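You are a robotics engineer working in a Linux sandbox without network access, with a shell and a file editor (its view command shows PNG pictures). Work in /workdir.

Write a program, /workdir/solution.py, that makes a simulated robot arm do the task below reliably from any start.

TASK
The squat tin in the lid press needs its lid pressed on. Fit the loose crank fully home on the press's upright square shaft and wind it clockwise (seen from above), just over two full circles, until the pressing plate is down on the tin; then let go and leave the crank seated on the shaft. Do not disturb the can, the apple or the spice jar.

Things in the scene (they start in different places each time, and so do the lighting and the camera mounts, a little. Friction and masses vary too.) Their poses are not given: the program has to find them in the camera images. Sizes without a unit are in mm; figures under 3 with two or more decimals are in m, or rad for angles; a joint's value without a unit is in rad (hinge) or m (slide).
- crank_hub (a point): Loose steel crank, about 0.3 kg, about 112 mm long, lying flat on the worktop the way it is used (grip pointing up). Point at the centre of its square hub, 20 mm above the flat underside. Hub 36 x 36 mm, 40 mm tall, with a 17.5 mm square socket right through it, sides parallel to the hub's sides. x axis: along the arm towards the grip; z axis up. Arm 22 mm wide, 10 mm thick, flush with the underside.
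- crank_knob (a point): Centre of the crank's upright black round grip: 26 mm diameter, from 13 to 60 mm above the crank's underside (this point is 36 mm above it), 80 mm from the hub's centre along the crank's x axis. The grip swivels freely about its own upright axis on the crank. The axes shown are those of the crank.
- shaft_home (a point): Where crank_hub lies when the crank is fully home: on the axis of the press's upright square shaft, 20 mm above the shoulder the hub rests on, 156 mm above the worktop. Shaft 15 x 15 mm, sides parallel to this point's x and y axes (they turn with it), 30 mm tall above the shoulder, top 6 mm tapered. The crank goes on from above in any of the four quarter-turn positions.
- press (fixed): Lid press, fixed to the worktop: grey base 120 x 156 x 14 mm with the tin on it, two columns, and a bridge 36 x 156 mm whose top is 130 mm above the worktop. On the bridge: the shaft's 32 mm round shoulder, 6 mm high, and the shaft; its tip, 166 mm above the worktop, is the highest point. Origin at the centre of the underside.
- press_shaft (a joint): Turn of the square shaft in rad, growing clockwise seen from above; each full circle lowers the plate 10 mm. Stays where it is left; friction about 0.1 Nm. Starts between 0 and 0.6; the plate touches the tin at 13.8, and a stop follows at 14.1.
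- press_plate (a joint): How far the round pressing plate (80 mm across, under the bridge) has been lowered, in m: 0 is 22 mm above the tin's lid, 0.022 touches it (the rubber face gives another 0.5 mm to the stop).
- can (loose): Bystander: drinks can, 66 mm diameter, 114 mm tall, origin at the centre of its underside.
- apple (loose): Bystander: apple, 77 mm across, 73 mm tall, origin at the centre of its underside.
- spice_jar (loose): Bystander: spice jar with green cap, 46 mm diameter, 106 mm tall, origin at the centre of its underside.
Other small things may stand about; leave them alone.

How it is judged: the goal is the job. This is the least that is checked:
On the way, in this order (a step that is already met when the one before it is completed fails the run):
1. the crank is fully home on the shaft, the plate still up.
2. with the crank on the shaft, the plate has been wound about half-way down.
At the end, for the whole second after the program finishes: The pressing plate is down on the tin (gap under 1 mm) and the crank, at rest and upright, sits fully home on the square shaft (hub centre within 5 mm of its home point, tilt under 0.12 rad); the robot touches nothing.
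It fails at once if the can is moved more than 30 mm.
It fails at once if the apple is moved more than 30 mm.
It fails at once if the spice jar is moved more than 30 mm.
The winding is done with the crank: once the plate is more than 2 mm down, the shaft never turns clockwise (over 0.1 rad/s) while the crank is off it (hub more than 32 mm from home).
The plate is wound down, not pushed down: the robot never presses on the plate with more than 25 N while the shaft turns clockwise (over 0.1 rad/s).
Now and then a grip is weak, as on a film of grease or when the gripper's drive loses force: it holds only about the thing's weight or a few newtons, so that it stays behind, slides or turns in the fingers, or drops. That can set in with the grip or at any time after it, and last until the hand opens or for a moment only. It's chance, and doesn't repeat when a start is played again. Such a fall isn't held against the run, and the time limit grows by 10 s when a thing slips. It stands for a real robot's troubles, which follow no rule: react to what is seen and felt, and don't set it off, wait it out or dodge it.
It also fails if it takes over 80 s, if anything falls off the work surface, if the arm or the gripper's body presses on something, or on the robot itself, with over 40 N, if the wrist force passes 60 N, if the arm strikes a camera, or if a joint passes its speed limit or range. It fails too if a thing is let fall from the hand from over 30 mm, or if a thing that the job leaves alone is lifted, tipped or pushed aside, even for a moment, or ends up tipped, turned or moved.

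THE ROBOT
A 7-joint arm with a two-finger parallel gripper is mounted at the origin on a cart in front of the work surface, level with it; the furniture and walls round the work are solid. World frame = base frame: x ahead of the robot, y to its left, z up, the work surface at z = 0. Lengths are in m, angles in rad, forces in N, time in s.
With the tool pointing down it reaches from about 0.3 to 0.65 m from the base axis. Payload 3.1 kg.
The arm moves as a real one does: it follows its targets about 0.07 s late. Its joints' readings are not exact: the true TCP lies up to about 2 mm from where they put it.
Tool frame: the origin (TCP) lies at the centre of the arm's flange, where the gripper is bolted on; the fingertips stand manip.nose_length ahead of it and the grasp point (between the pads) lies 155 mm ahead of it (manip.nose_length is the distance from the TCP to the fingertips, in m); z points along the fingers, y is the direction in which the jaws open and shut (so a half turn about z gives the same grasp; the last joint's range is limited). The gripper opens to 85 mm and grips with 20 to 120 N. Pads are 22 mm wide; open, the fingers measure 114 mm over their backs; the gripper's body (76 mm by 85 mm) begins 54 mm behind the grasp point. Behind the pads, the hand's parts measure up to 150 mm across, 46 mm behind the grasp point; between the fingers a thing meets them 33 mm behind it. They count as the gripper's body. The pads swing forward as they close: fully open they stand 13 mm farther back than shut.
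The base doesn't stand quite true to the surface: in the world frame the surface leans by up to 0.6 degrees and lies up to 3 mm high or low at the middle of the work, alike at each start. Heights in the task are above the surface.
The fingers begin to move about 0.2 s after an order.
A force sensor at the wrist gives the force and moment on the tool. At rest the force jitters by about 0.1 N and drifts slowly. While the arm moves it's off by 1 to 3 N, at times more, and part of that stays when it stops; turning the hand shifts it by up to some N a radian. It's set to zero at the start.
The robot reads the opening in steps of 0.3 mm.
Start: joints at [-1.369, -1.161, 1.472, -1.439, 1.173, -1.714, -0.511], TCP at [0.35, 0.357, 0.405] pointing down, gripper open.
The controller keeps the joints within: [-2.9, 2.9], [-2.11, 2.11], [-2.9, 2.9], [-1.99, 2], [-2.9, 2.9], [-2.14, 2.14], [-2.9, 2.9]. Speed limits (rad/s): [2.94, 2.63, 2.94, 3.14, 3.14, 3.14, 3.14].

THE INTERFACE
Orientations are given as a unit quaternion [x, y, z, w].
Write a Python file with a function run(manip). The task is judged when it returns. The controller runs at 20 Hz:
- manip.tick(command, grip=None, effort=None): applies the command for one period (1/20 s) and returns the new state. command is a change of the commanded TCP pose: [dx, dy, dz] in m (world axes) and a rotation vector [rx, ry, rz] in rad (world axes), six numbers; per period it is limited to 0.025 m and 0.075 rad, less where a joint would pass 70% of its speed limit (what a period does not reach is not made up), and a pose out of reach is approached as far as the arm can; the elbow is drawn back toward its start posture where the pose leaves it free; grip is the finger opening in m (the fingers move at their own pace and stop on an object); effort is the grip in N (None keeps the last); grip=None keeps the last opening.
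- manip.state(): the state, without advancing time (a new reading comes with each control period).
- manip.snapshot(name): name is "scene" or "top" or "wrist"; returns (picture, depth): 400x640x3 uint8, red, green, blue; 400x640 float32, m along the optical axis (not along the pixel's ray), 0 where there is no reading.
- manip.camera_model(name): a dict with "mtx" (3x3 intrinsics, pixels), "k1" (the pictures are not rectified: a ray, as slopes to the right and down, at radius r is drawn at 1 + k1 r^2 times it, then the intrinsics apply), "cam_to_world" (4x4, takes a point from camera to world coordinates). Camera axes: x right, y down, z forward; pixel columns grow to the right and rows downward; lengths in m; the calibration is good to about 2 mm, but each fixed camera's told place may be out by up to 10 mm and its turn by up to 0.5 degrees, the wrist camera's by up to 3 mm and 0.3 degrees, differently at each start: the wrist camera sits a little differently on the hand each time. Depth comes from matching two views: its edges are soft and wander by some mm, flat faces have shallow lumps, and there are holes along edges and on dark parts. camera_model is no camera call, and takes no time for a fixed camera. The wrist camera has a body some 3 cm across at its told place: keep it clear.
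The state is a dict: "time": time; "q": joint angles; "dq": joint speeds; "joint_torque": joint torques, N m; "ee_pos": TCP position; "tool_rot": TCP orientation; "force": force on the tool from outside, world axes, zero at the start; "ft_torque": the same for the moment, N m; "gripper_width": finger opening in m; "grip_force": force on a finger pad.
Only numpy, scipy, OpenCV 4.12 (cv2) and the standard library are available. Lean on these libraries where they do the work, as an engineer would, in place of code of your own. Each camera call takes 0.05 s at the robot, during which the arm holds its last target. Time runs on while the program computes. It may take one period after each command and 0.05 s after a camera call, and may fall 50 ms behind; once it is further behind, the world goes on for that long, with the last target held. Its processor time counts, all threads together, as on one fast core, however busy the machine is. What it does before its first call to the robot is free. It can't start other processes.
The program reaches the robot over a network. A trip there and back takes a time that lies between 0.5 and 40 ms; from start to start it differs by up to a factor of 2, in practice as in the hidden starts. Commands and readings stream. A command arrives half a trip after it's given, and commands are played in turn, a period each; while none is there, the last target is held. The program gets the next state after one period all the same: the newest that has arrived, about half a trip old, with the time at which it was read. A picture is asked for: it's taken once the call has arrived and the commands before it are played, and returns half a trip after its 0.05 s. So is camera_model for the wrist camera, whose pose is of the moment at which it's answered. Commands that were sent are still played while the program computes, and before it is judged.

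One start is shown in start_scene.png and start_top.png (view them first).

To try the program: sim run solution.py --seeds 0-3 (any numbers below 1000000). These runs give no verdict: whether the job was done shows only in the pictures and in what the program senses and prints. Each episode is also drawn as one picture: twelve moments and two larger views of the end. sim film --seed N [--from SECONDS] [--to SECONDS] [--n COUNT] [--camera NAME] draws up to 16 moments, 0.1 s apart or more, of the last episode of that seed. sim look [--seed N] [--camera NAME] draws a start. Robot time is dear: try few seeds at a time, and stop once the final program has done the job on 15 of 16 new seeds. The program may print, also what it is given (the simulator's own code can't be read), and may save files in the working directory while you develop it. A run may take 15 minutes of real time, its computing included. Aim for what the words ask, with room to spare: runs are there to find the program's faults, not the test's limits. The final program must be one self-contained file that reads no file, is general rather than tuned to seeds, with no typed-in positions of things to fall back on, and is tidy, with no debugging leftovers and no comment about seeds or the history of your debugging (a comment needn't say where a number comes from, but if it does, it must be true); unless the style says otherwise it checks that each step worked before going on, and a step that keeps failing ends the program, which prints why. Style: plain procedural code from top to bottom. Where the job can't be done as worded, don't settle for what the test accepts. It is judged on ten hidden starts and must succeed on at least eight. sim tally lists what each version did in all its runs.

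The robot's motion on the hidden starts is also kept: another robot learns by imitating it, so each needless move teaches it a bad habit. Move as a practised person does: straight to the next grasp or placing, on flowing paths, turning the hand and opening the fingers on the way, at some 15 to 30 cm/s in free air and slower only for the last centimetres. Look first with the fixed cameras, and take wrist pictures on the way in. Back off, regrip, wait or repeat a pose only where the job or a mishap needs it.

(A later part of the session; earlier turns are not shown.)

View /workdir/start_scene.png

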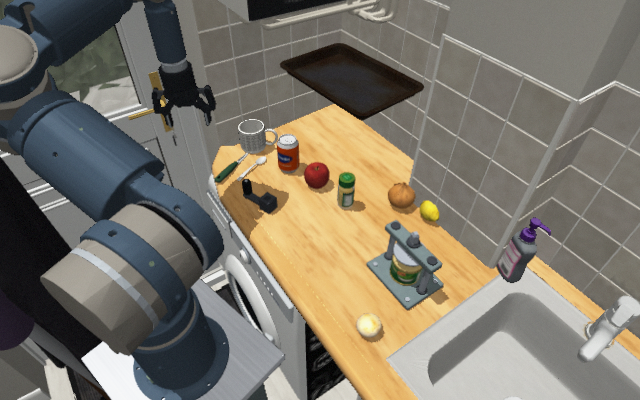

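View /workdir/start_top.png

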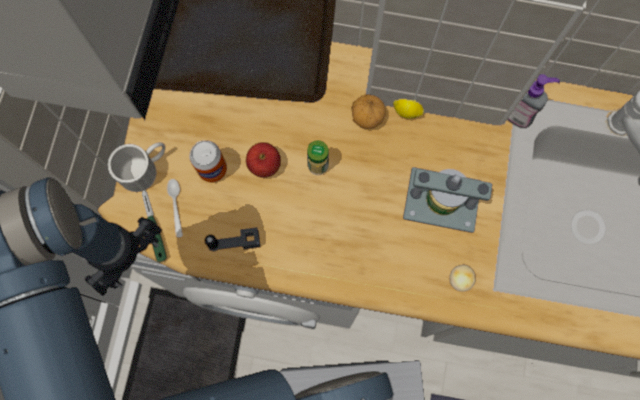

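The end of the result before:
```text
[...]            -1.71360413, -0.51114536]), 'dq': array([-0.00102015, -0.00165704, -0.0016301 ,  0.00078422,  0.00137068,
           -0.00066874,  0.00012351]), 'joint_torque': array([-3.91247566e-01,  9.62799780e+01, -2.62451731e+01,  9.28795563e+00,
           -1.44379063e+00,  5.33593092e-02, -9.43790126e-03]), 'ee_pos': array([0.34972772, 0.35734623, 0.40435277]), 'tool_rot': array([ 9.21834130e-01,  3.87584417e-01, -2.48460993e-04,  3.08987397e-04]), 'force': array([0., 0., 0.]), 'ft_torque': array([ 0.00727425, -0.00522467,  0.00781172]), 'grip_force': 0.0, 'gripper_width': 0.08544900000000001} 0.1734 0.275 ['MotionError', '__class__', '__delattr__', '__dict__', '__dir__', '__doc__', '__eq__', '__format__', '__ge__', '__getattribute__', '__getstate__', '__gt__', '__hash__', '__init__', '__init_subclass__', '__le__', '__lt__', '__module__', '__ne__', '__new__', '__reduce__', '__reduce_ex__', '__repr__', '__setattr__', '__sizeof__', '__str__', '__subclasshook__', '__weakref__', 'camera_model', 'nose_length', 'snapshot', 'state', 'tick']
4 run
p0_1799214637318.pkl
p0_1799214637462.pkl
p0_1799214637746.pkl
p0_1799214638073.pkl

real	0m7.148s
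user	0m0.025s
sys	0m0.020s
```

```bash
cd /workdir; cat > util.py <<'E'
import numpy as np, cv2, pickle, glob
from scipy.spatial.transform import Rotation as R
np.set_printoptions(precision=4,suppress=True,linewidth=160)
def cloud(depth,m):
    v,u=np.mgrid[:400,:640]
    r=cv2.undistortPoints(np.stack([u,v],-1).reshape(-1,1,2).astype(np.float64),m['mtx'],np.array([m['k1'],0,0,0])).reshape(400,640,2)
    p=np.dstack([r,np.ones((400,640))])*depth[...,None]
    T=m['cam_to_world']
    return p@T[:3,:3].T+T[:3,3]
def hm(P,depth,lo=-.01,hi=.18):
    c=cv2.applyColorMap(np.uint8(np.clip((P[...,2]-lo)/(hi-lo),0,1)*255),cv2.COLORMAP_TURBO); c[depth==0]=255; return c
E
python3 -c "
from util import *
d=pickle.load(open(sorted(glob.glob('data/p0*'))[0],'rb'))
rows=[]
for n in ('top','scene','wrist'):
    im,dep,m=d[n];P=cloud(dep,m)
    rows.append(np.hstack([im[...,::-1],hm(P,dep)]))
    if n=='top':
        for uv in [(258,230),(226,252),(401,170),(310,152),(460,270),(360,110),(420,100),(420,30),(300,290),(520,100),(100,60),(130,100)]: print(uv,P[uv[1],uv[0]])
cv2.imwrite('m.png',cv2.resize(np.vstack(rows),None,fx=1.4,fy=1.4))
s=d['state'];T=np.eye(4);T[:3,:3]=R.from_quat(s['tool_rot']).as_matrix();T[:3,3]=s['ee_pos']
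print(T);print(np.linalg.inv(T)@d['wrist'][2]['cam_to_world'])
"
```

View /workdir/m.png

```text
(258, 230) [0.4416 0.1657 0.0032]
(226, 252) [0.3943 0.2323 0.0451]
(401, 170) [ 0.4953 -0.1373  0.141 ]
(310, 152) [0.5678 0.0355 0.1035]
(460, 270) [ 0.2988 -0.2419  0.0317]
(360, 110) [ 0.6658 -0.0835  0.0548]
(420, 100) [ 0.6851 -0.2222  0.0243]
(420, 30) [ 0.6981 -0.1849  0.3201]
(300, 290) [ 0.3042  0.0914 -0.0065]
(520, 100) [ 0.6362 -0.424   0.0797]
(100, 60) [0.5359 0.2851 0.6441]
(130, 100) [0.5294 0.2805 0.533 ]
[[ 0.6996  0.7145 -0.0002  0.3497]
 [ 0.7145 -0.6996 -0.0008  0.3573]
 [-0.0007  0.0004 -1.      0.4043]
 [ 0.      0.      0.      1.    ]]
[[ 0.0006 -0.9493 -0.3143  0.0795]
 [ 1.      0.0002  0.0012 -0.0116]
 [-0.0011 -0.3143  0.9493  0.0306]
 [ 0.      0.      0.      1.    ]]
```

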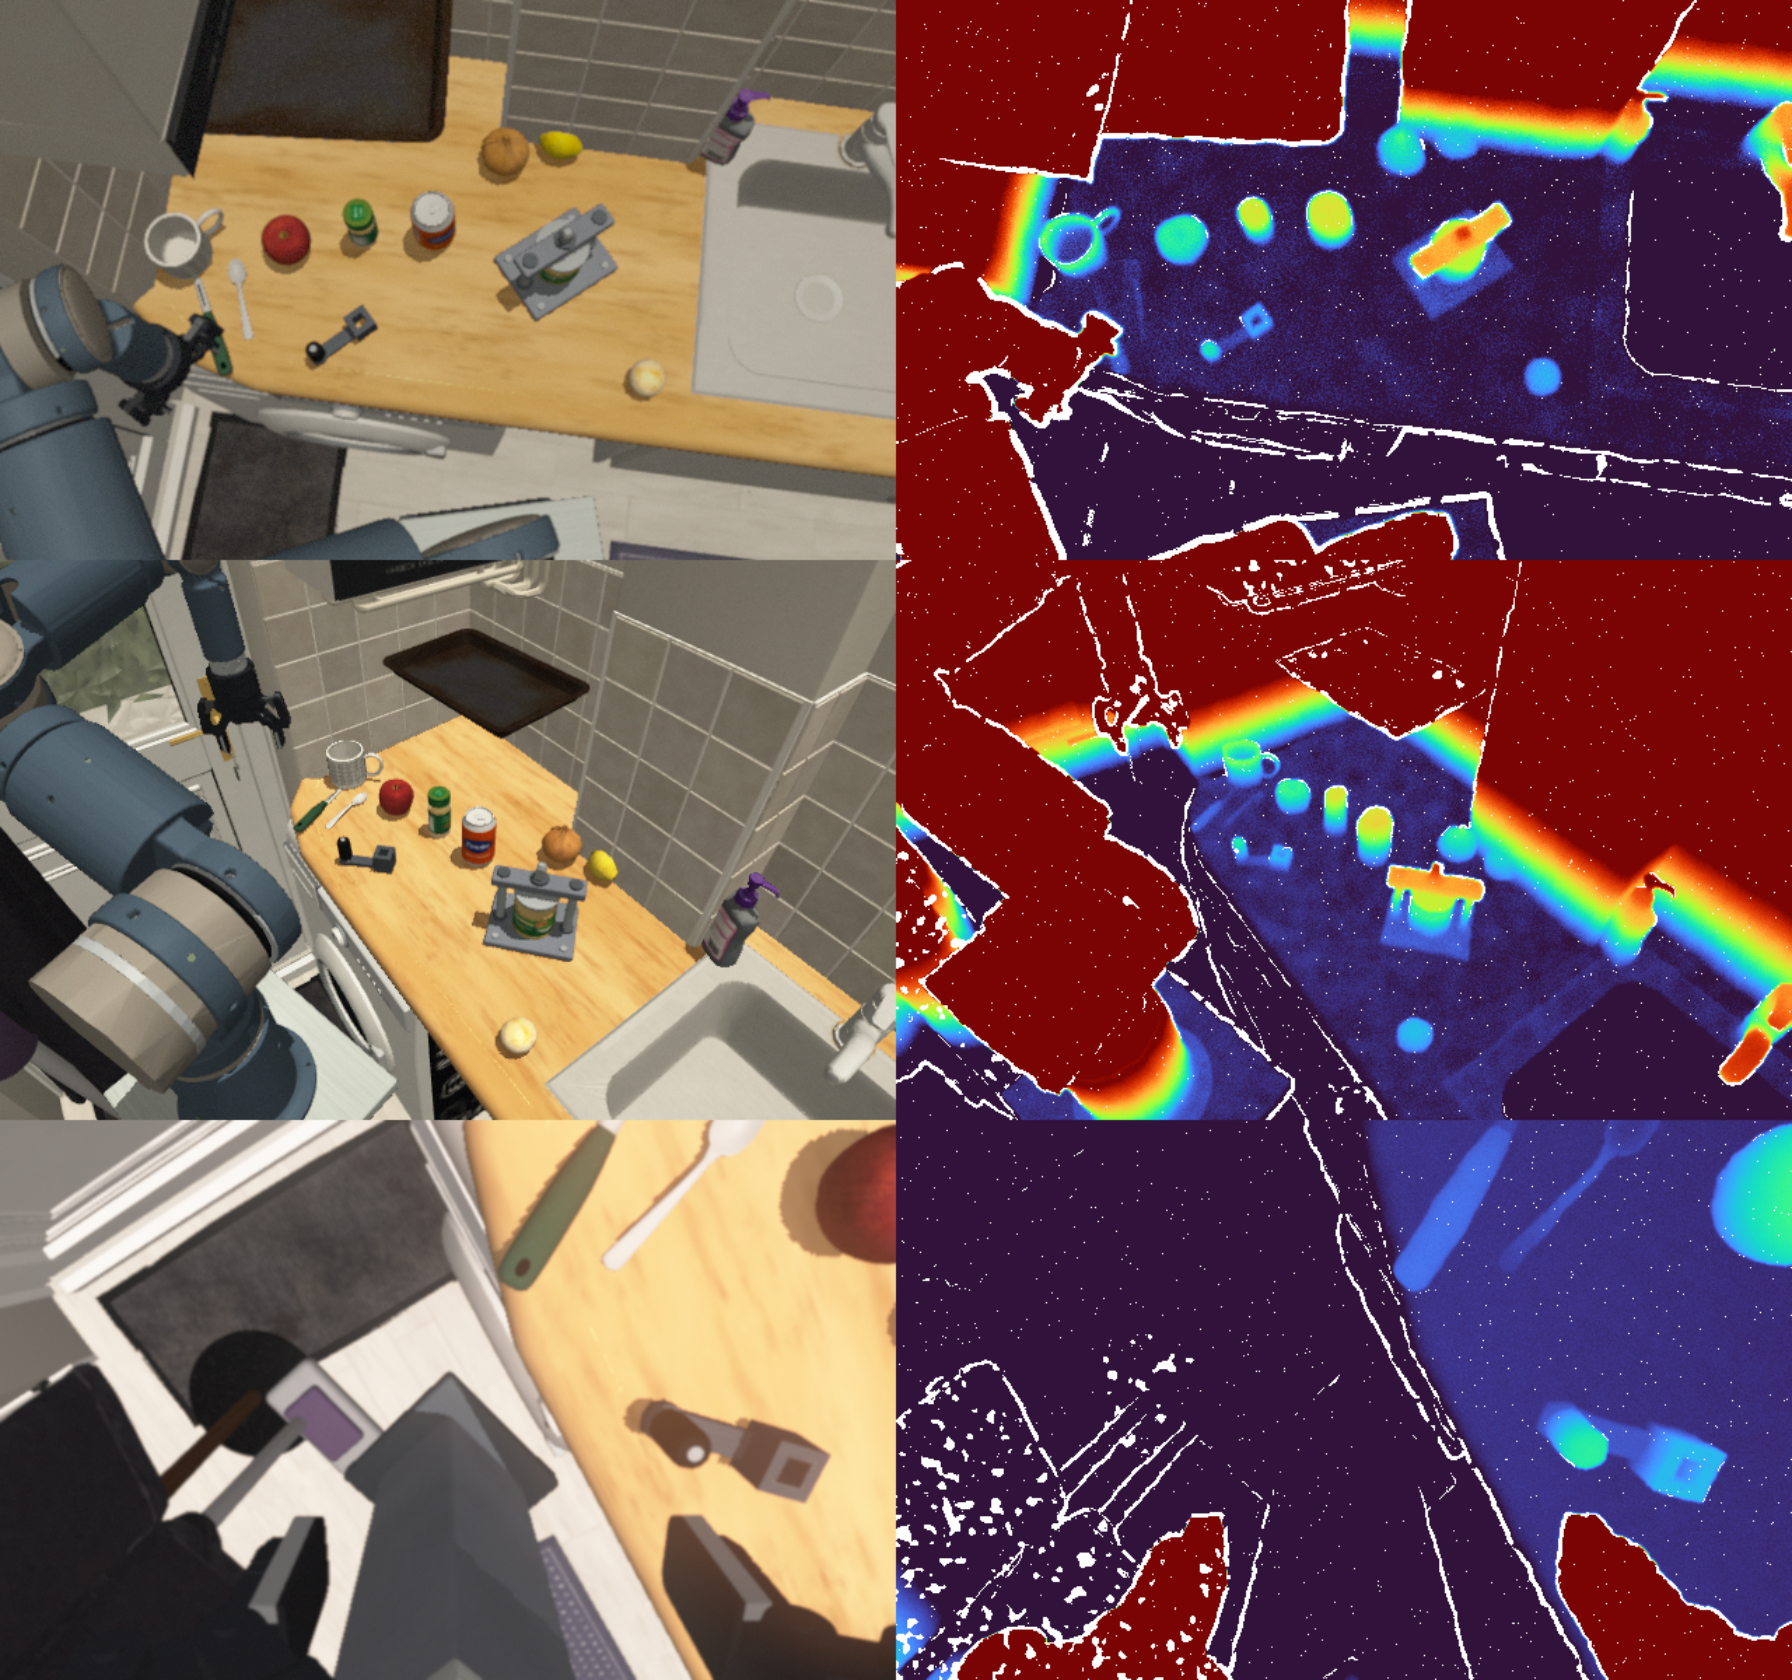

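```bash
cd /workdir; cat > lib.py <<'E'
import cv2
import numpy as np
from scipy.optimize import least_squares
from scipy.interpolate import BSpline
from scipy.spatial.transform import Rotation as Rot
np.set_printoptions(precision=4,suppress=True,linewidth=160)
def rays(m):
    v,u=np.mgrid[:400,:640]
    K=m['mtx']; d=np.dstack([(u-K[0,2])/K[0,0],(v-K[1,2])/K[1,1]]).astype(np.float32)
    r2=(d**2).sum(2); s=np.ones_like(r2)
    for _ in range(4): s=1/(1+m['k1']*r2*s*s)
    return np.dstack([d*s[...,None],np.ones_like(s)])
def cloud(dep,m,T=None):
    T=m['cam_to_world'] if T is None else T
    return (rays(m)*dep[...,None])@T[:3,:3].T+T[:3,3]
def plane(P,dep):
    p=P[::6,::6][dep[::6,::6]>0]; p=p[(abs(p[:,2])<.03)&(np.hypot(p[:,0],p[:,1])>.3)&(np.hypot(p[:,0],p[:,1])<.75)]
    A=np.c_[p[:,:2],np.ones(len(p))]; c=np.array([0,0,np.median(p[:,2])])
    for t in (.01,.005,.003,.003):
        k=abs(A@c-p[:,2])<t; c=np.linalg.lstsq(A[k],p[k,2],rcond=None)[0]
    return c
def blobs(mask,n):
    N,L,S,_=cv2.connectedComponentsWithStats(mask.astype(np.uint8))
    return [L==i for i in range(1,N) if S[i,4]>=n]
def coarse(im,dep,m):
    P=cloud(dep,m); c=plane(P,dep); H=P[...,2]-P[...,0]*c[0]-P[...,1]*c[1]-c[2]
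    out={'plane':c}
    for b in blobs((dep>0)&(abs(H-.13)<.012),200):
        (x,y),(w,h),a=cv2.minAreaRect(P[b][:,:2].astype(np.float32))
        if w>h: w,h,a=h,w,a+90
        if abs(h-.156)<.02 and abs(w-.036)<.015: out['press']=np.array([x,y,np.radians(a),w,h])
    for b in blobs(cv2.morphologyEx(np.uint8((dep>0)&(H>.005)&(H<.08)&(im.max(2)<130)),cv2.MORPH_CLOSE,np.ones((3,3))),200):
        b&=dep>0
        (x,y),(w,h),a=cv2.minAreaRect(P[b][:,:2].astype(np.float32))
        if w<h: w,h,a=h,w,a+90
        if abs(w-.112)<.02 and abs(h-.036)<.015:
            k=P[b&(H>.047)][:,:2].mean(0); u=np.array([np.cos(np.radians(a)),np.sin(np.radians(a))]); u*=np.sign(u@(k-[x,y]))
            q=P[b&(H>.028)][:,:2]; hub=q[(q-[x,y])@u<0].mean(0); u=k-hub
            out['crank']=np.array([*hub,np.arctan2(u[1],u[0]),np.linalg.norm(u),w,h])
    return out
E
python3 -c "
from lib import *
import pickle,glob
for f in sorted(glob.glob('data/p0*')):
    d=pickle.load(open(f,'rb')); print(coarse(*d['top']))
P=np.vstack([cloud(d[n][1],d[n][2])[d[n][1]>0] for n in ('top','scene')])
P=P[np.argsort(P[:,2])]; P=P[(P[:,2]>-.02)&(P[:,0]>-.2)&(P[:,0]<1)&(abs(P[:,1])<.7)]
im=np.zeros((1201,1401,3),np.uint8); col=cv2.applyColorMap(np.uint8(np.clip(P[:,2]/.9,0,1)*255)[:,None],cv2.COLORMAP_TURBO)[:,0]
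im[((1-P[:,0])*1000).astype(int),((.7-P[:,1])*1000).astype(int)]=col; im=cv2.dilate(im,np.ones((2,2)))
im[::100]=128; im[:,::100]=128
cv2.imwrite('m.png',im)
"
```

View /workdir/m.png

```text
{'plane': array([-0.0044,  0.0065, -0.0066]), 'press': array([ 0.5008, -0.1441,  0.3979,  0.0401,  0.1512]), 'crank': array([0.4383, 0.1657, 2.0803, 0.0807, 0.1164, 0.0397])}
{'plane': array([-0.0053, -0.0075,  0.0048]), 'press': array([ 0.4861, -0.2509,  0.0908,  0.0379,  0.1534]), 'crank': array([0.4434, 0.0939, 2.3644, 0.0816, 0.1152, 0.0402])}
{'plane': array([-0.0069,  0.0008, -0.0114]), 'press': array([ 0.5208, -0.2085,  2.6561,  0.0465,  0.1481]), 'crank': array([0.4354, 0.152 , 2.6047, 0.0794, 0.1123, 0.0405])}
{'plane': array([-0.0019,  0.0025,  0.0035]), 'press': array([ 0.5052, -0.2341,  2.7248,  0.0423,  0.1484]), 'crank': array([0.4707, 0.0589, 1.6561, 0.078 , 0.1188, 0.043 ])}
```

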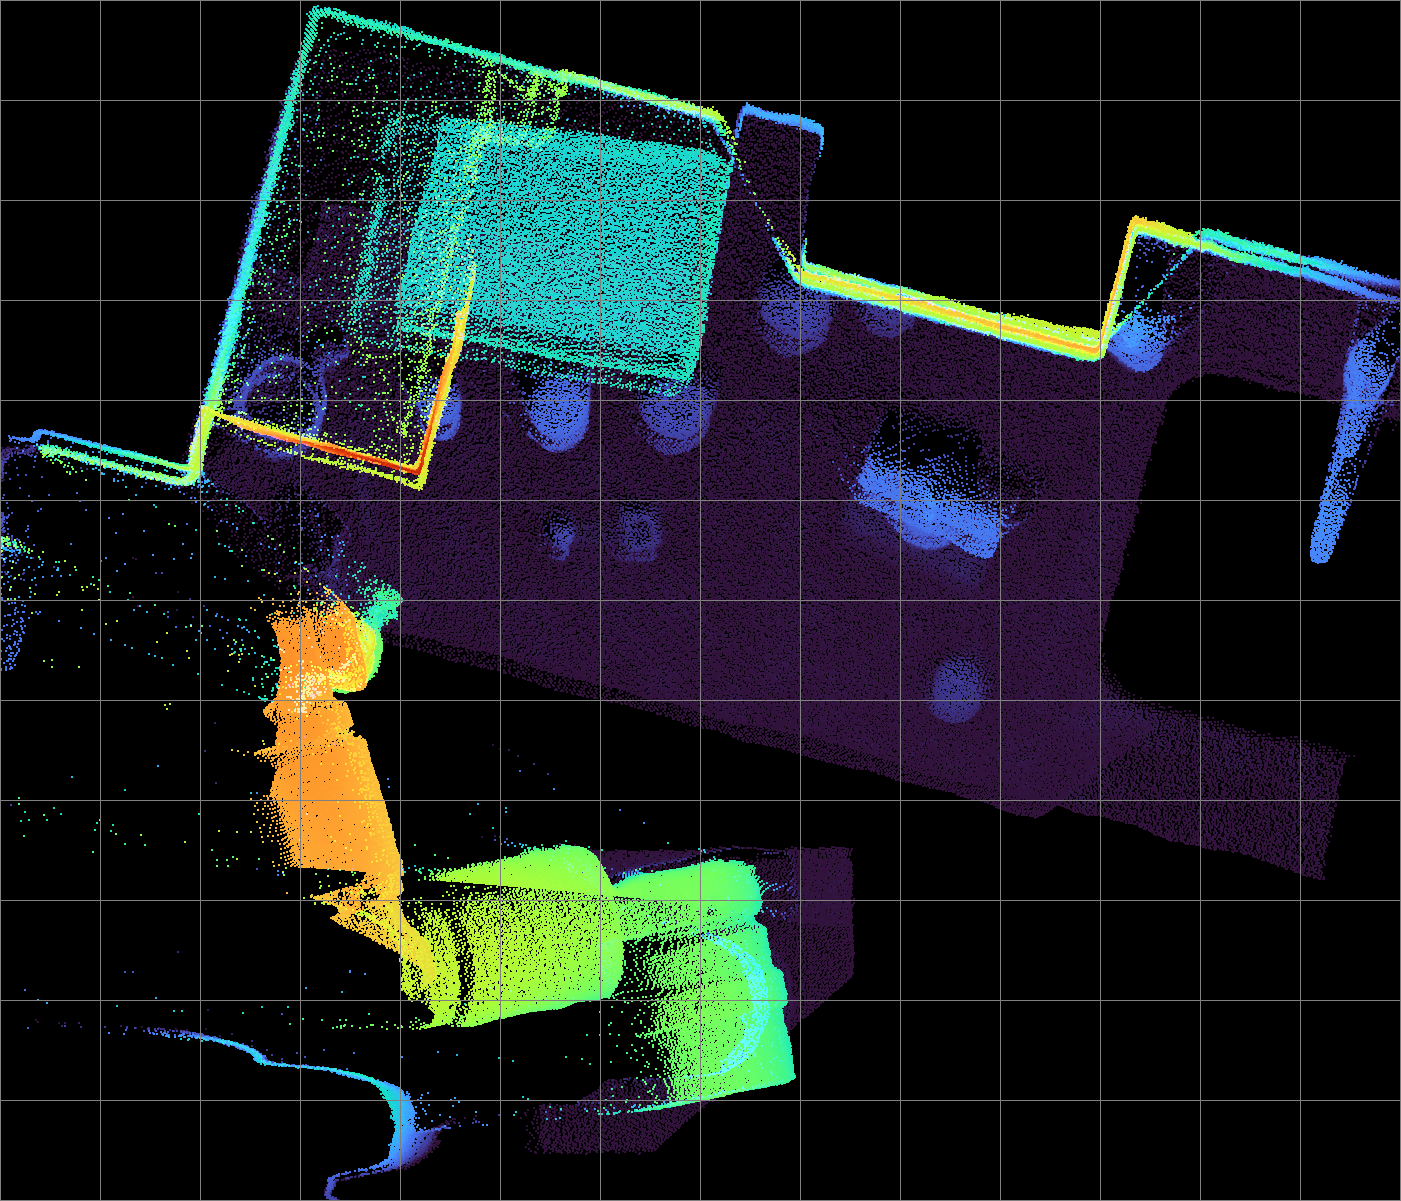

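```bash
cd /workdir; for s in $(seq 9 56); do f=$(sim look --seed $s --camera top | awk '{print $2}'); cp $f data/look_$s.png; done; python3 -c "
import cv2,numpy as np
I=[cv2.putText(cv2.imread(f'data/look_{i}.png')[90:300,180:510].copy(),str(i),(5,200),0,.6,(255,0,0),2) for i in range(9,57)]
cv2.imwrite('m.png',np.vstack([np.hstack(I[i:i+6]) for i in range(0,48,6)]))"
```

View /workdir/m.png

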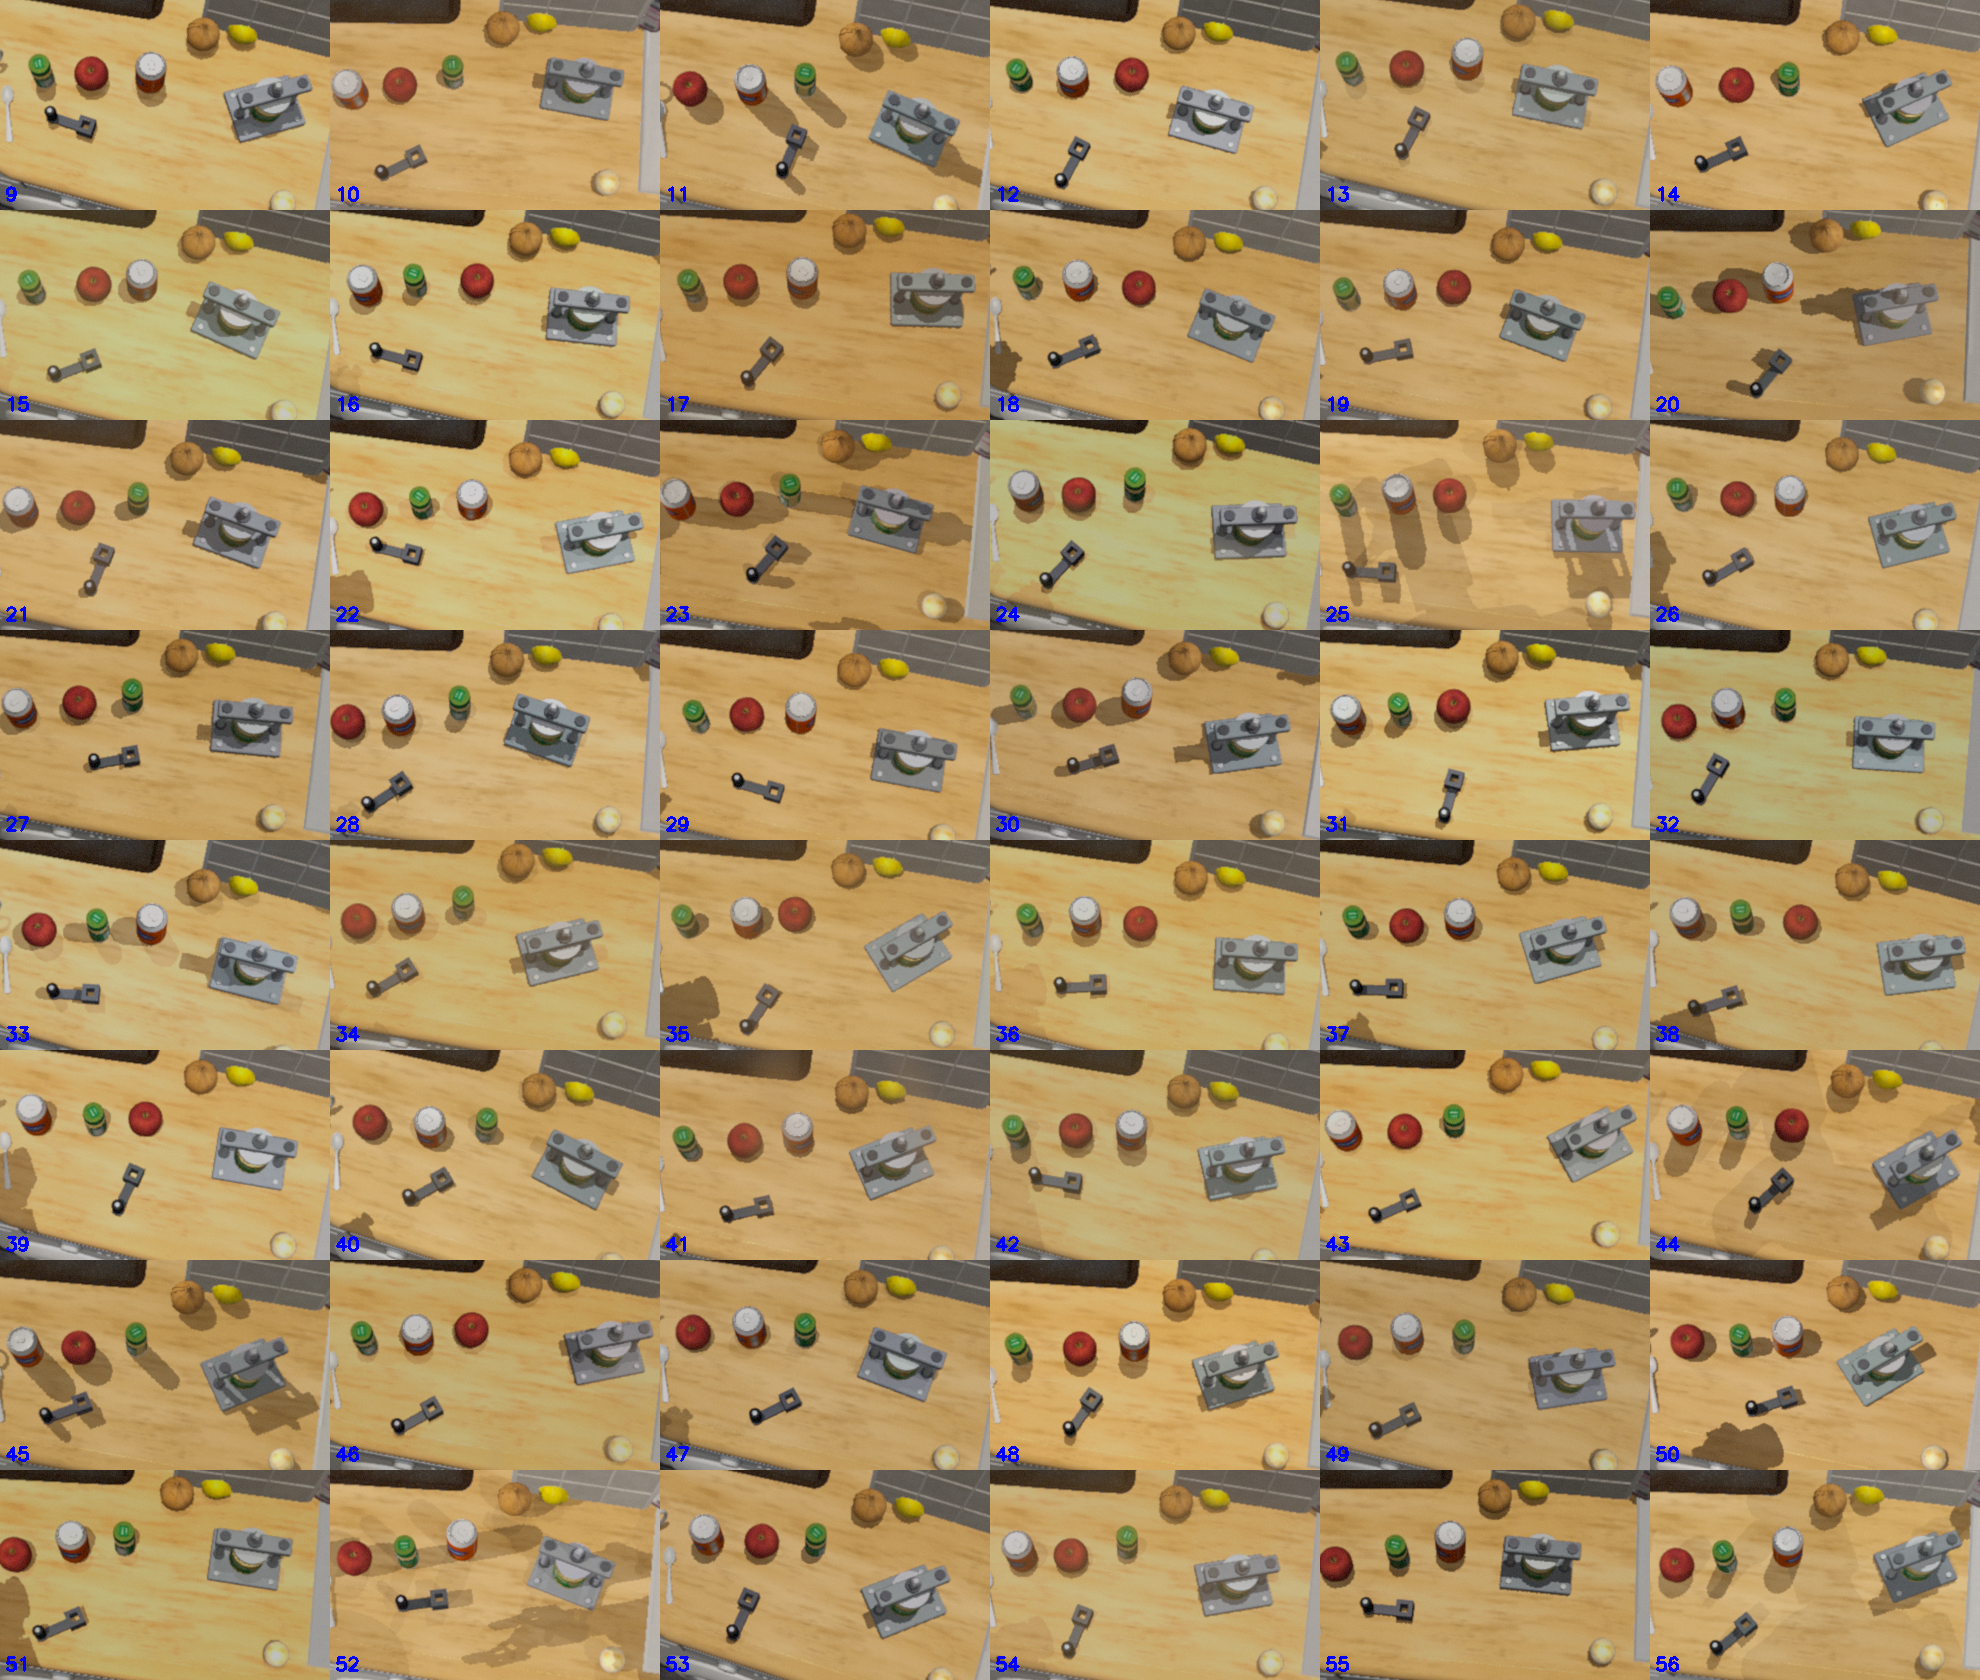

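```bash
cd /workdir; sed -i 's/&(im.max(2)<130)//' lib.py; cat >> lib.py <<'E'
def box(p,c,h):
    q=abs(p-c)-h
    return np.linalg.norm(np.maximum(q,0),axis=1)+np.minimum(q.max(1),0)
def crank_sdf(p):
    hub=np.maximum(box(p,0,[.018,.018,.02]),-box(p,0,[.00875,.00875,1]))
    arm=box(p,[.055,0,-.015],[.037,.011,.005])
    knob=box(np.c_[np.hypot(p[:,0]-.08,p[:,1]),p[:,2]],[0,.0165],[.013,.0235])
    return np.minimum(np.minimum(hub,arm),knob)
def fit_crank(p,pos,rot):
    for gate in (.018,.005):
        q=p[abs(crank_sdf(rot.inv().apply(p-pos)))<gate]; q=q[::max(1,len(q)//800)]
        r=least_squares(lambda x:crank_sdf((Rot.from_rotvec(x[3:])*rot).inv().apply(q-pos-x[:3])),np.zeros(6),loss='cauchy',f_scale=gate/5,x_scale=[.01]*3+[.2]*3,max_nfev=20)
        pos=pos+r.x[:3]; rot=Rot.from_rotvec(r.x[3:])*rot
    return pos,rot,np.median(abs(r.fun))
E
cat lib.py > probe1.py; cat >> probe1.py <<'E'
import pickle,time
def down(y): return Rot.from_euler('xz',[np.pi,y])
def run(manip):
    s=manip.state(); D={'log':[]}
    cur=np.r_[s['ee_pos'],Rot.from_quat(s['tool_rot']).as_euler('xyz')[2]]
    def pose(s):
        T=np.eye(4);T[:3,:3]=Rot.from_quat(s['tool_rot']).as_matrix();T[:3,3]=s['ee_pos'];return T
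    wm=manip.camera_model('wrist'); HE=np.linalg.inv(pose(s))@wm['cam_to_world']
    def step(t,**k):
        d=t-cur; cur[:]=t
        s=manip.tick([*d[:3],0,0,d[3]],**k); D['log'].append((t.copy(),s)); return s
    def move(t,**k):
        t=np.array(t); a=cur.copy(); n=int(max(np.linalg.norm((t-a)[:3])/.3,abs(t-a)[3]/1.4,.3)*1.57*20)+1
        for i in range(1,n+1): step(a+(t-a)*(1-np.cos(np.pi*i/n))/2,**k)
    def hold(n,**k):
        for i in range(n): step(cur.copy(),**k)
    def snap(name):
        hold(4); im,dep=manip.snapshot('wrist'); s=manip.state(); m=dict(wm,cam_to_world=pose(s)@HE); D[name]=(im,dep,m,pose(s))
        print(name,cur,s['ee_pos']-cur[:3],(Rot.from_quat(s['tool_rot'])*down(cur[3]).inv()).as_rotvec(),'q',s['q'],'F',s['force'],s['ft_torque'],s['gripper_width'],s['grip_force']); return im,dep,m
    D['top']=manip.snapshot('top')+(manip.camera_model('top'),)
    c=coarse(*D['top']); print(c)
    x,y,a=c['crank'][:3]; yaw=a-np.pi
    move([x+.02*np.cos(a),y+.02*np.sin(a),.26,yaw],grip=.06)
    im,dep,m=snap('pre'); P=cloud(dep,m); pl=plane(P,dep); H=P[...,2]-P[...,:2]@pl[:2]-pl[2]
    pos,rot,e=fit_crank(P[(dep>0)&(H>.005)],np.array([x,y,.02]),Rot.from_euler('z',a)); print(pl,pos,rot.as_euler('xyz'),e)
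    yaw=rot.as_euler('xyz')[2]-np.pi
    move([*pos[:2],pos[2]+.161,yaw]); hold(16,grip=0,effort=80); snap('grasp')
    move([*pos[:2],.365,yaw]); snap('lift')
    u=np.array([np.cos(yaw),np.sin(yaw)])
    move([*(c['press'][:2]-.075*u),.365,yaw]); snap('s75')
    move([*(c['press'][:2]-.045*u),.358,yaw]); snap('s45')
    pickle.dump(D,open('data/p1_%.3f.pkl'%x,'wb'))
E
sim run probe1.py --seeds 1,25,52
```

```text
seed 1: stopped at 0.11 s: the program stopped with an error, or used up its computing time (0.11 s)
  peaks (forces smoothed over 0.04 s; joint_speed as a share of its limit): {'wrist_N': 0.01, 'joint_speed': 0.0}
  printed:
    /workdir/probe1.py:37: RuntimeWarning: Mean of empty slice.
      k=P[b&(H>.047)][:,:2].mean(0); u=np.array([np.cos(np.radians(a)),np.sin(np.radians(a))]); u*=np.sign(u@(k-[x,y]))
    numpy/_core/_methods.py:136: RuntimeWarning: invalid value encountered in divide
      ret = um.true_divide(
    /workdir/probe1.py:38: RuntimeWarning: Mean of empty slice.
      q=P[b&(H>.028)][:,:2]; hub=q[(q-[x,y])@u<0].mean(0); u=k-hub
    Traceback (most recent call last):
      File "/workdir/probe1.py", line 77, in run
        move([x+.02*np.cos(a),y+.02*np.sin(a),.26,yaw],grip=.06)
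        ~~~~^^^^^^^^^^^^^^^^^^^^^^^^^^^^^^^^^^^^^^^^^^^^^^^^^^^^
      File "/workdir/probe1.py", line 67, in move
        t=np.array(t); a=cur.copy(); n=int(max(np.linalg.norm((t-a)[:3])/.3,abs(t-a)[3]/1.4,.3)*1.57*20)+1
                                       ~~~^^^^^^^^^^^^^^^^^^^^^^^^^^^^^^^^^^^^^^^^^^^^^^^^^^^^^^^^^^^^^^
    ValueError: cannot convert float NaN to integer
    {'plane': array([-0.0067,  0.0062, -0.0057]), 'press': array([ 0.5002, -0.1441,  0.4075,  0.041 ,  0.1518]), 'crank': array([   nan,    nan,    nan,    nan, 0.0935, 0.0415])}
seed 25: stopped at 0.11 s: the program stopped with an error, or used up its computing time (0.11 s)
  peaks (forces smoothed over 0.04 s; joint_speed as a share of its limit): {'wrist_N': 0.01, 'joint_speed': 0.0}
  printed:
    /workdir/probe1.py:37: RuntimeWarning: Mean of empty slice.
      k=P[b&(H>.047)][:,:2].mean(0); u=np.array([np.cos(np.radians(a)),np.sin(np.radians(a))]); u*=np.sign(u@(k-[x,y]))
    numpy/_core/_methods.py:136: RuntimeWarning: invalid value encountered in divide
      ret = um.true_divide(
    /workdir/probe1.py:38: RuntimeWarning: Mean of empty slice.
      q=P[b&(H>.028)][:,:2]; hub=q[(q-[x,y])@u<0].mean(0); u=k-hub
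    Traceback (most recent call last):
      File "/workdir/probe1.py", line 77, in run
        move([x+.02*np.cos(a),y+.02*np.sin(a),.26,yaw],grip=.06)
        ~~~~^^^^^^^^^^^^^^^^^^^^^^^^^^^^^^^^^^^^^^^^^^^^^^^^^^^^
      File "/workdir/probe1.py", line 67, in move
        t=np.array(t); a=cur.copy(); n=int(max(np.linalg.norm((t-a)[:3])/.3,abs(t-a)[3]/1.4,.3)*1.57*20)+1
                                       ~~~^^^^^^^^^^^^^^^^^^^^^^^^^^^^^^^^^^^^^^^^^^^^^^^^^^^^^^^^^^^^^^
    ValueError: cannot convert float NaN to integer
    {'plane': array([-0.0077, -0.004 , -0.0074]), 'press': array([ 0.4843, -0.2733,  2.9744,  0.0414,  0.1547]), 'crank': array([   nan,    nan,    nan,    nan, 0.0958, 0.0388])}
seed 52: stopped at 0.12 s: the program stopped with an error, or used up its computing time (0.12 s)
  peaks (forces smoothed over 0.04 s; joint_speed as a share of its limit): {'wrist_N': 0.01, 'joint_speed': 0.0}
  printed:
    /workdir/probe1.py:37: RuntimeWarning: Mean of empty slice.
      k=P[b&(H>.047)][:,:2].mean(0); u=np.array([np.cos(np.radians(a)),np.sin(np.radians(a))]); u*=np.sign(u@(k-[x,y]))
    numpy/_core/_methods.py:136: RuntimeWarning: invalid value encountered in divide
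      ret = um.true_divide(
    /workdir/probe1.py:38: RuntimeWarning: Mean of empty slice.
      q=P[b&(H>.028)][:,:2]; hub=q[(q-[x,y])@u<0].mean(0); u=k-hub
    Traceback (most recent call last):
      File "/workdir/probe1.py", line 77, in run
        move([x+.02*np.cos(a),y+.02*np.sin(a),.26,yaw],grip=.06)
        ~~~~^^^^^^^^^^^^^^^^^^^^^^^^^^^^^^^^^^^^^^^^^^^^^^^^^^^^
      File "/workdir/probe1.py", line 67, in move
        t=np.array(t); a=cur.copy(); n=int(max(np.linalg.norm((t-a)[:3])/.3,abs(t-a)[3]/1.4,.3)*1.57*20)+1
                                       ~~~^^^^^^^^^^^^^^^^^^^^^^^^^^^^^^^^^^^^^^^^^^^^^^^^^^^^^^^^^^^^^^
    ValueError: cannot convert float NaN to integer
    {'plane': array([-0.0055, -0.0052, -0.0003]), 'press': array([ 0.5162, -0.2099,  2.6631,  0.041 ,  0.1513]), 'crank': array([   nan,    nan,    nan,    nan, 0.1056, 0.0347])}
3 run
```

```bash
cd /workdir; sed -i 's/if abs(w-.112)<.02 and abs(h-.036)<.015:/if abs(w-.112)<.02 and abs(h-.036)<.015 and (H[b]>.047).sum()>10:/' lib.py probe1.py; sim run probe1.py --seeds 1,25,52; python3 -c "
from util import *
rows=[]
for f in sorted(glob.glob('data/p1*')):
    d=pickle.load(open(f,'rb'))
    rows.append(np.vstack([d[n][0][...,::-1] for n in ('pre','lift','s75','s45')]))
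cv2.imwrite('m.png',np.hstack(rows))
"
```

View /workdir/m.png

```text
seed 1: stopped at 0.11 s: the program stopped with an error, or used up its computing time (0.11 s)
  peaks (forces smoothed over 0.04 s; joint_speed as a share of its limit): {'wrist_N': 0.01, 'joint_speed': 0.0}
  printed:
    Traceback (most recent call last):
      File "/workdir/probe1.py", line 76, in run
        x,y,a=c['crank'][:3]; yaw=a-np.pi
              ~^^^^^^^^^
    KeyError: 'crank'
    {'plane': array([-0.0067,  0.0062, -0.0057]), 'press': array([ 0.5002, -0.1441,  0.4075,  0.041 ,  0.1518])}
seed 25: stopped at 0.11 s: the program stopped with an error, or used up its computing time (0.11 s)
  peaks (forces smoothed over 0.04 s; joint_speed as a share of its limit): {'wrist_N': 0.01, 'joint_speed': 0.0}
  printed:
    Traceback (most recent call last):
      File "/workdir/probe1.py", line 76, in run
        x,y,a=c['crank'][:3]; yaw=a-np.pi
              ~^^^^^^^^^
    KeyError: 'crank'
    {'plane': array([-0.0077, -0.004 , -0.0074]), 'press': array([ 0.4843, -0.2733,  2.9744,  0.0414,  0.1547])}
seed 52: stopped at 0.12 s: the program stopped with an error, or used up its computing time (0.12 s)
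  peaks (forces smoothed over 0.04 s; joint_speed as a share of its limit): {'wrist_N': 0.01, 'joint_speed': 0.0}
  printed:
    Traceback (most recent call last):
      File "/workdir/probe1.py", line 76, in run
        x,y,a=c['crank'][:3]; yaw=a-np.pi
              ~^^^^^^^^^
    KeyError: 'crank'
    {'plane': array([-0.0055, -0.0052, -0.0003]), 'press': array([ 0.5162, -0.2099,  2.6631,  0.041 ,  0.1513])}
3 run
Traceback (most recent call last):
  File "<string>", line 7, in <module>
    cv2.imwrite('m.png',np.hstack(rows))
                        ~~~~~~~~~^^^^^^
ValueError: need at least one array to concatenate
```

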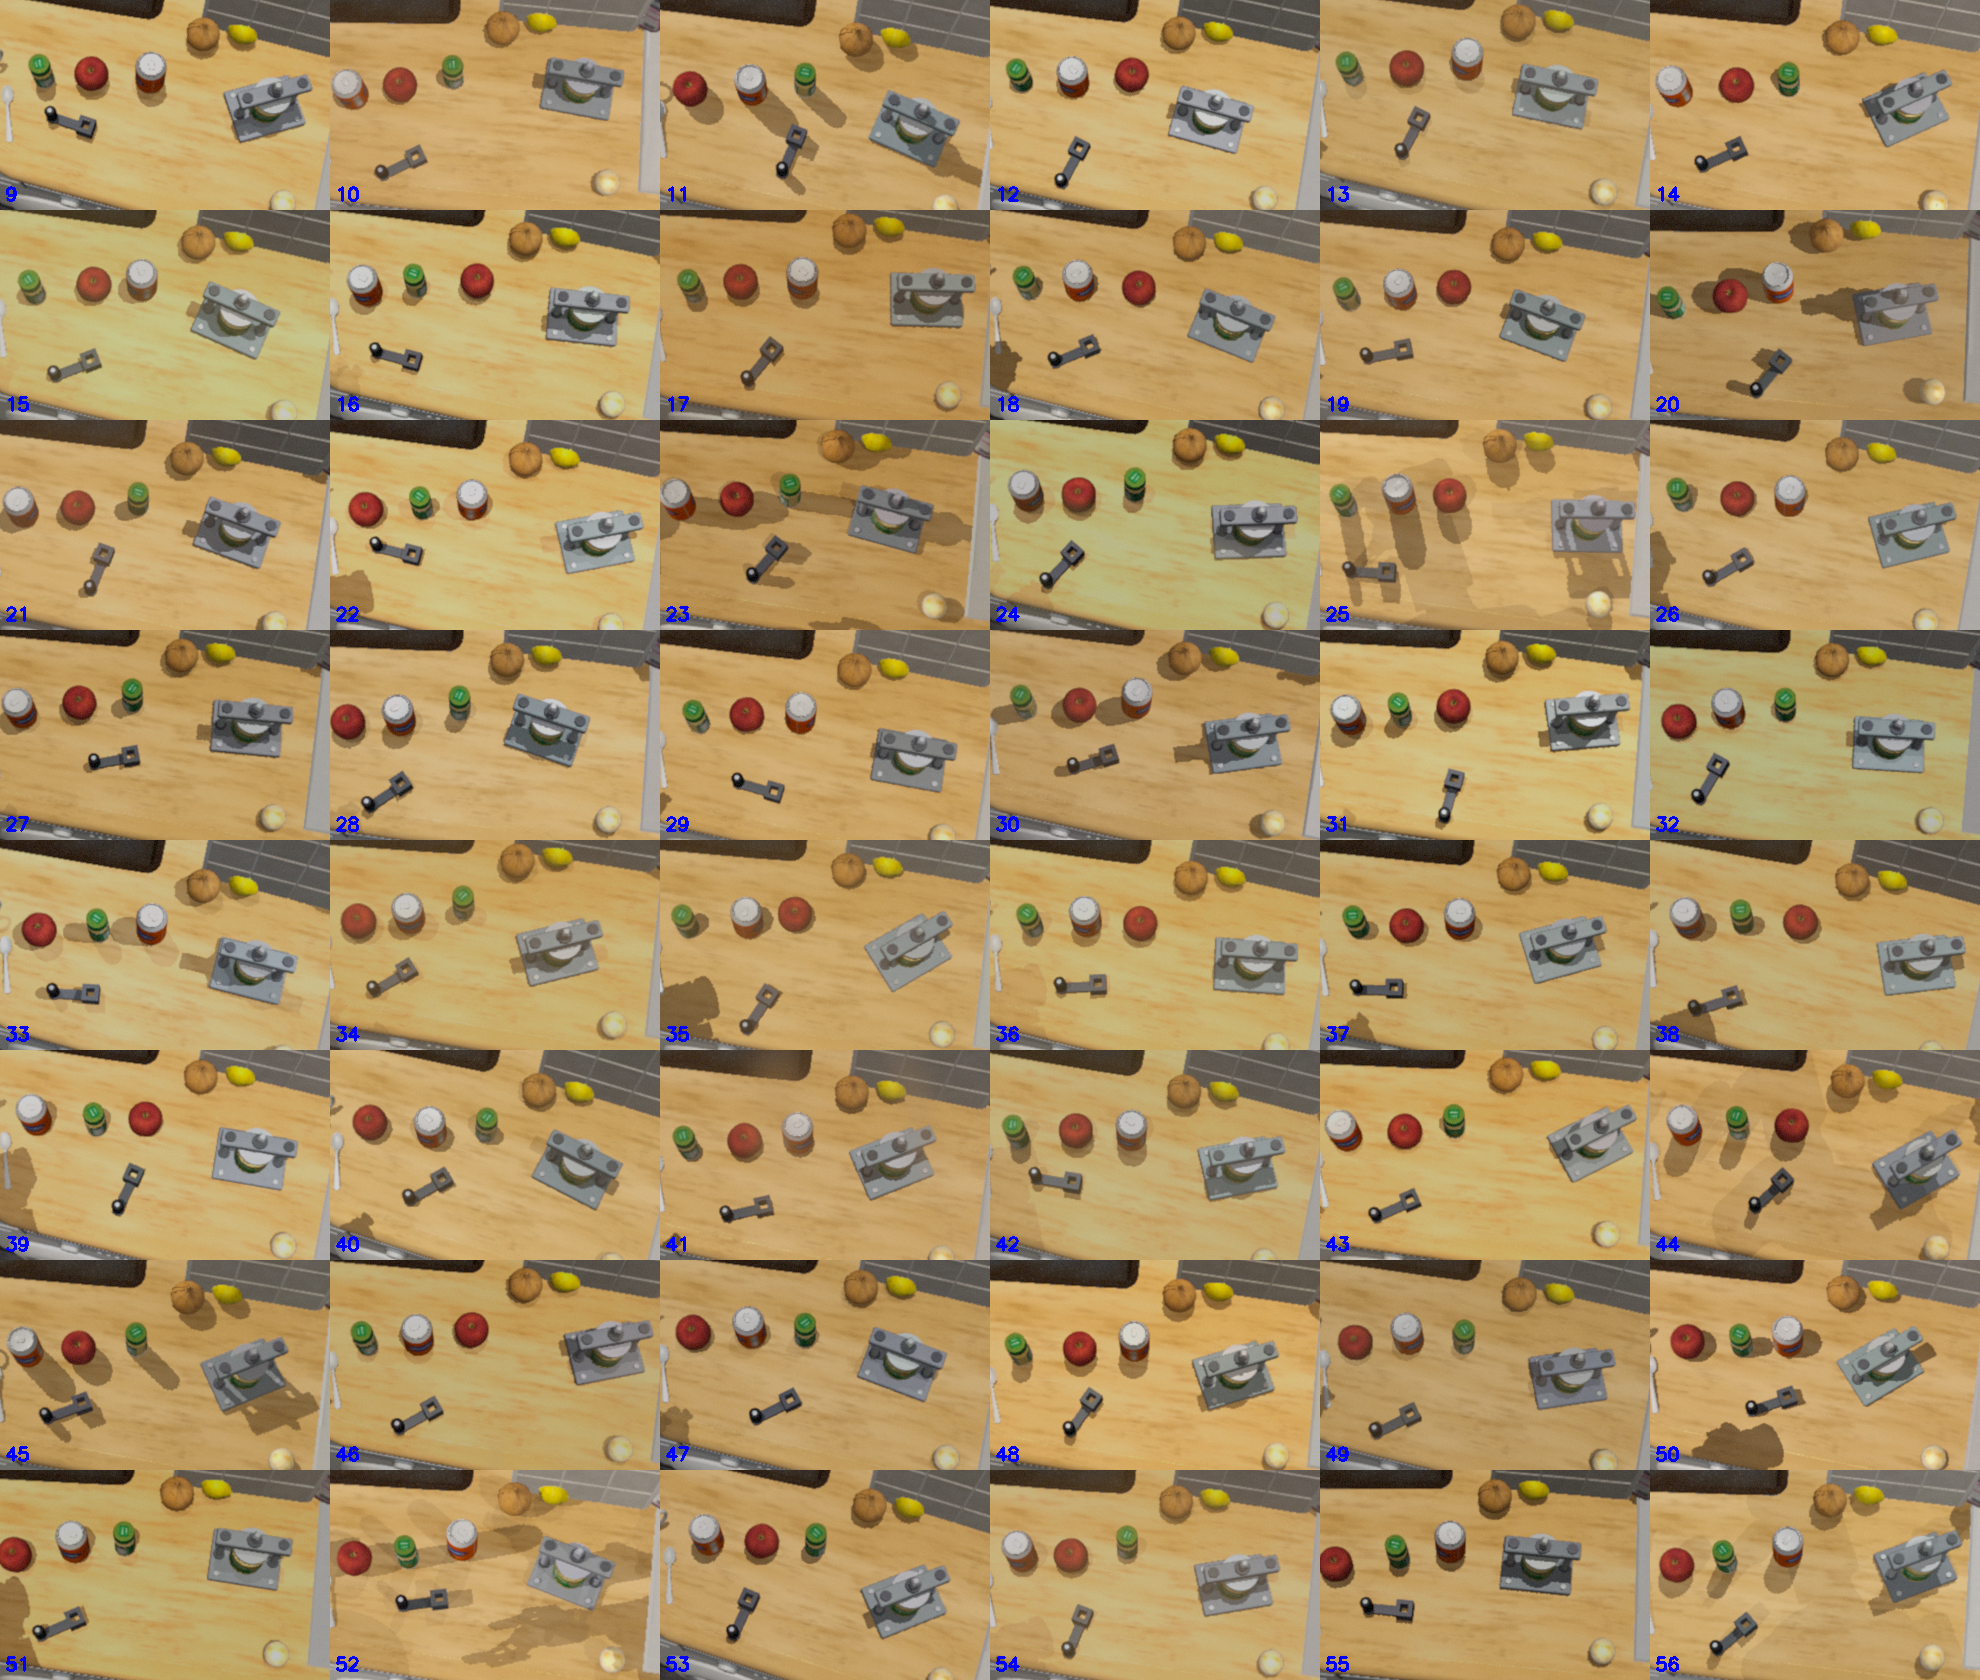

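```bash
cd /workdir; python3 - <<'E'
import re
for f in ('lib.py','probe1.py'):
    s=open(f).read()
    a=s.index("    for b in blobs(cv2.morph"); b=s.index("    return out")
    s=s[:a]+'''    L=[(P[b][:,:2].mean(0),np.percentile(H[b],90),max(cv2.minAreaRect(P[b][:,:2].astype(np.float32))[1])) for b in blobs((dep>0)&(H>.022),40)]
    best=min((((np.linalg.norm(k[0]-h[0])-.08)**2+(h[1]-.04)**2+(k[1]-.058)**2+(h[2]-.038)**2+(k[2]-.028)**2)**.5,i,j) for i,h in enumerate(L) for j,k in enumerate(L))
    h,k=L[best[1]],L[best[2]]; u=k[0]-h[0]
    out['crank']=np.array([*h[0],np.arctan2(u[1],u[0]),best[0],*h[1:],*k[1:]])
'''+s[b:]
    open(f,'w').write(s)
E
python3 -c "
from lib import *
import pickle,glob
for f in sorted(glob.glob('data/p0*')):
    d=pickle.load(open(f,'rb')); print(coarse(*d['top'])['crank'],coarse(*d['scene'])['crank'])"
```

```text
[0.4392 0.1653 2.0748 0.0081 0.0404 0.0426 0.0609 0.0338] [0.4475 0.1511 2.09   0.0321 0.0401 0.0509 0.06   0.0574]
[0.4443 0.0943 2.3825 0.0099 0.0403 0.0408 0.062  0.0365] [0.4446 0.1039 2.4345 0.0243 0.0385 0.0513 0.057  0.0482]
[0.4359 0.1516 2.5996 0.005  0.04   0.0408 0.062  0.0269] [0.4347 0.1507 2.5973 0.0341 0.0393 0.0542 0.0596 0.0578]
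[0.4712 0.0592 1.6502 0.011  0.0394 0.0459 0.0621 0.0341] [0.4568 0.0628 1.6417 0.0237 0.0389 0.0504 0.0571 0.048 ]
```

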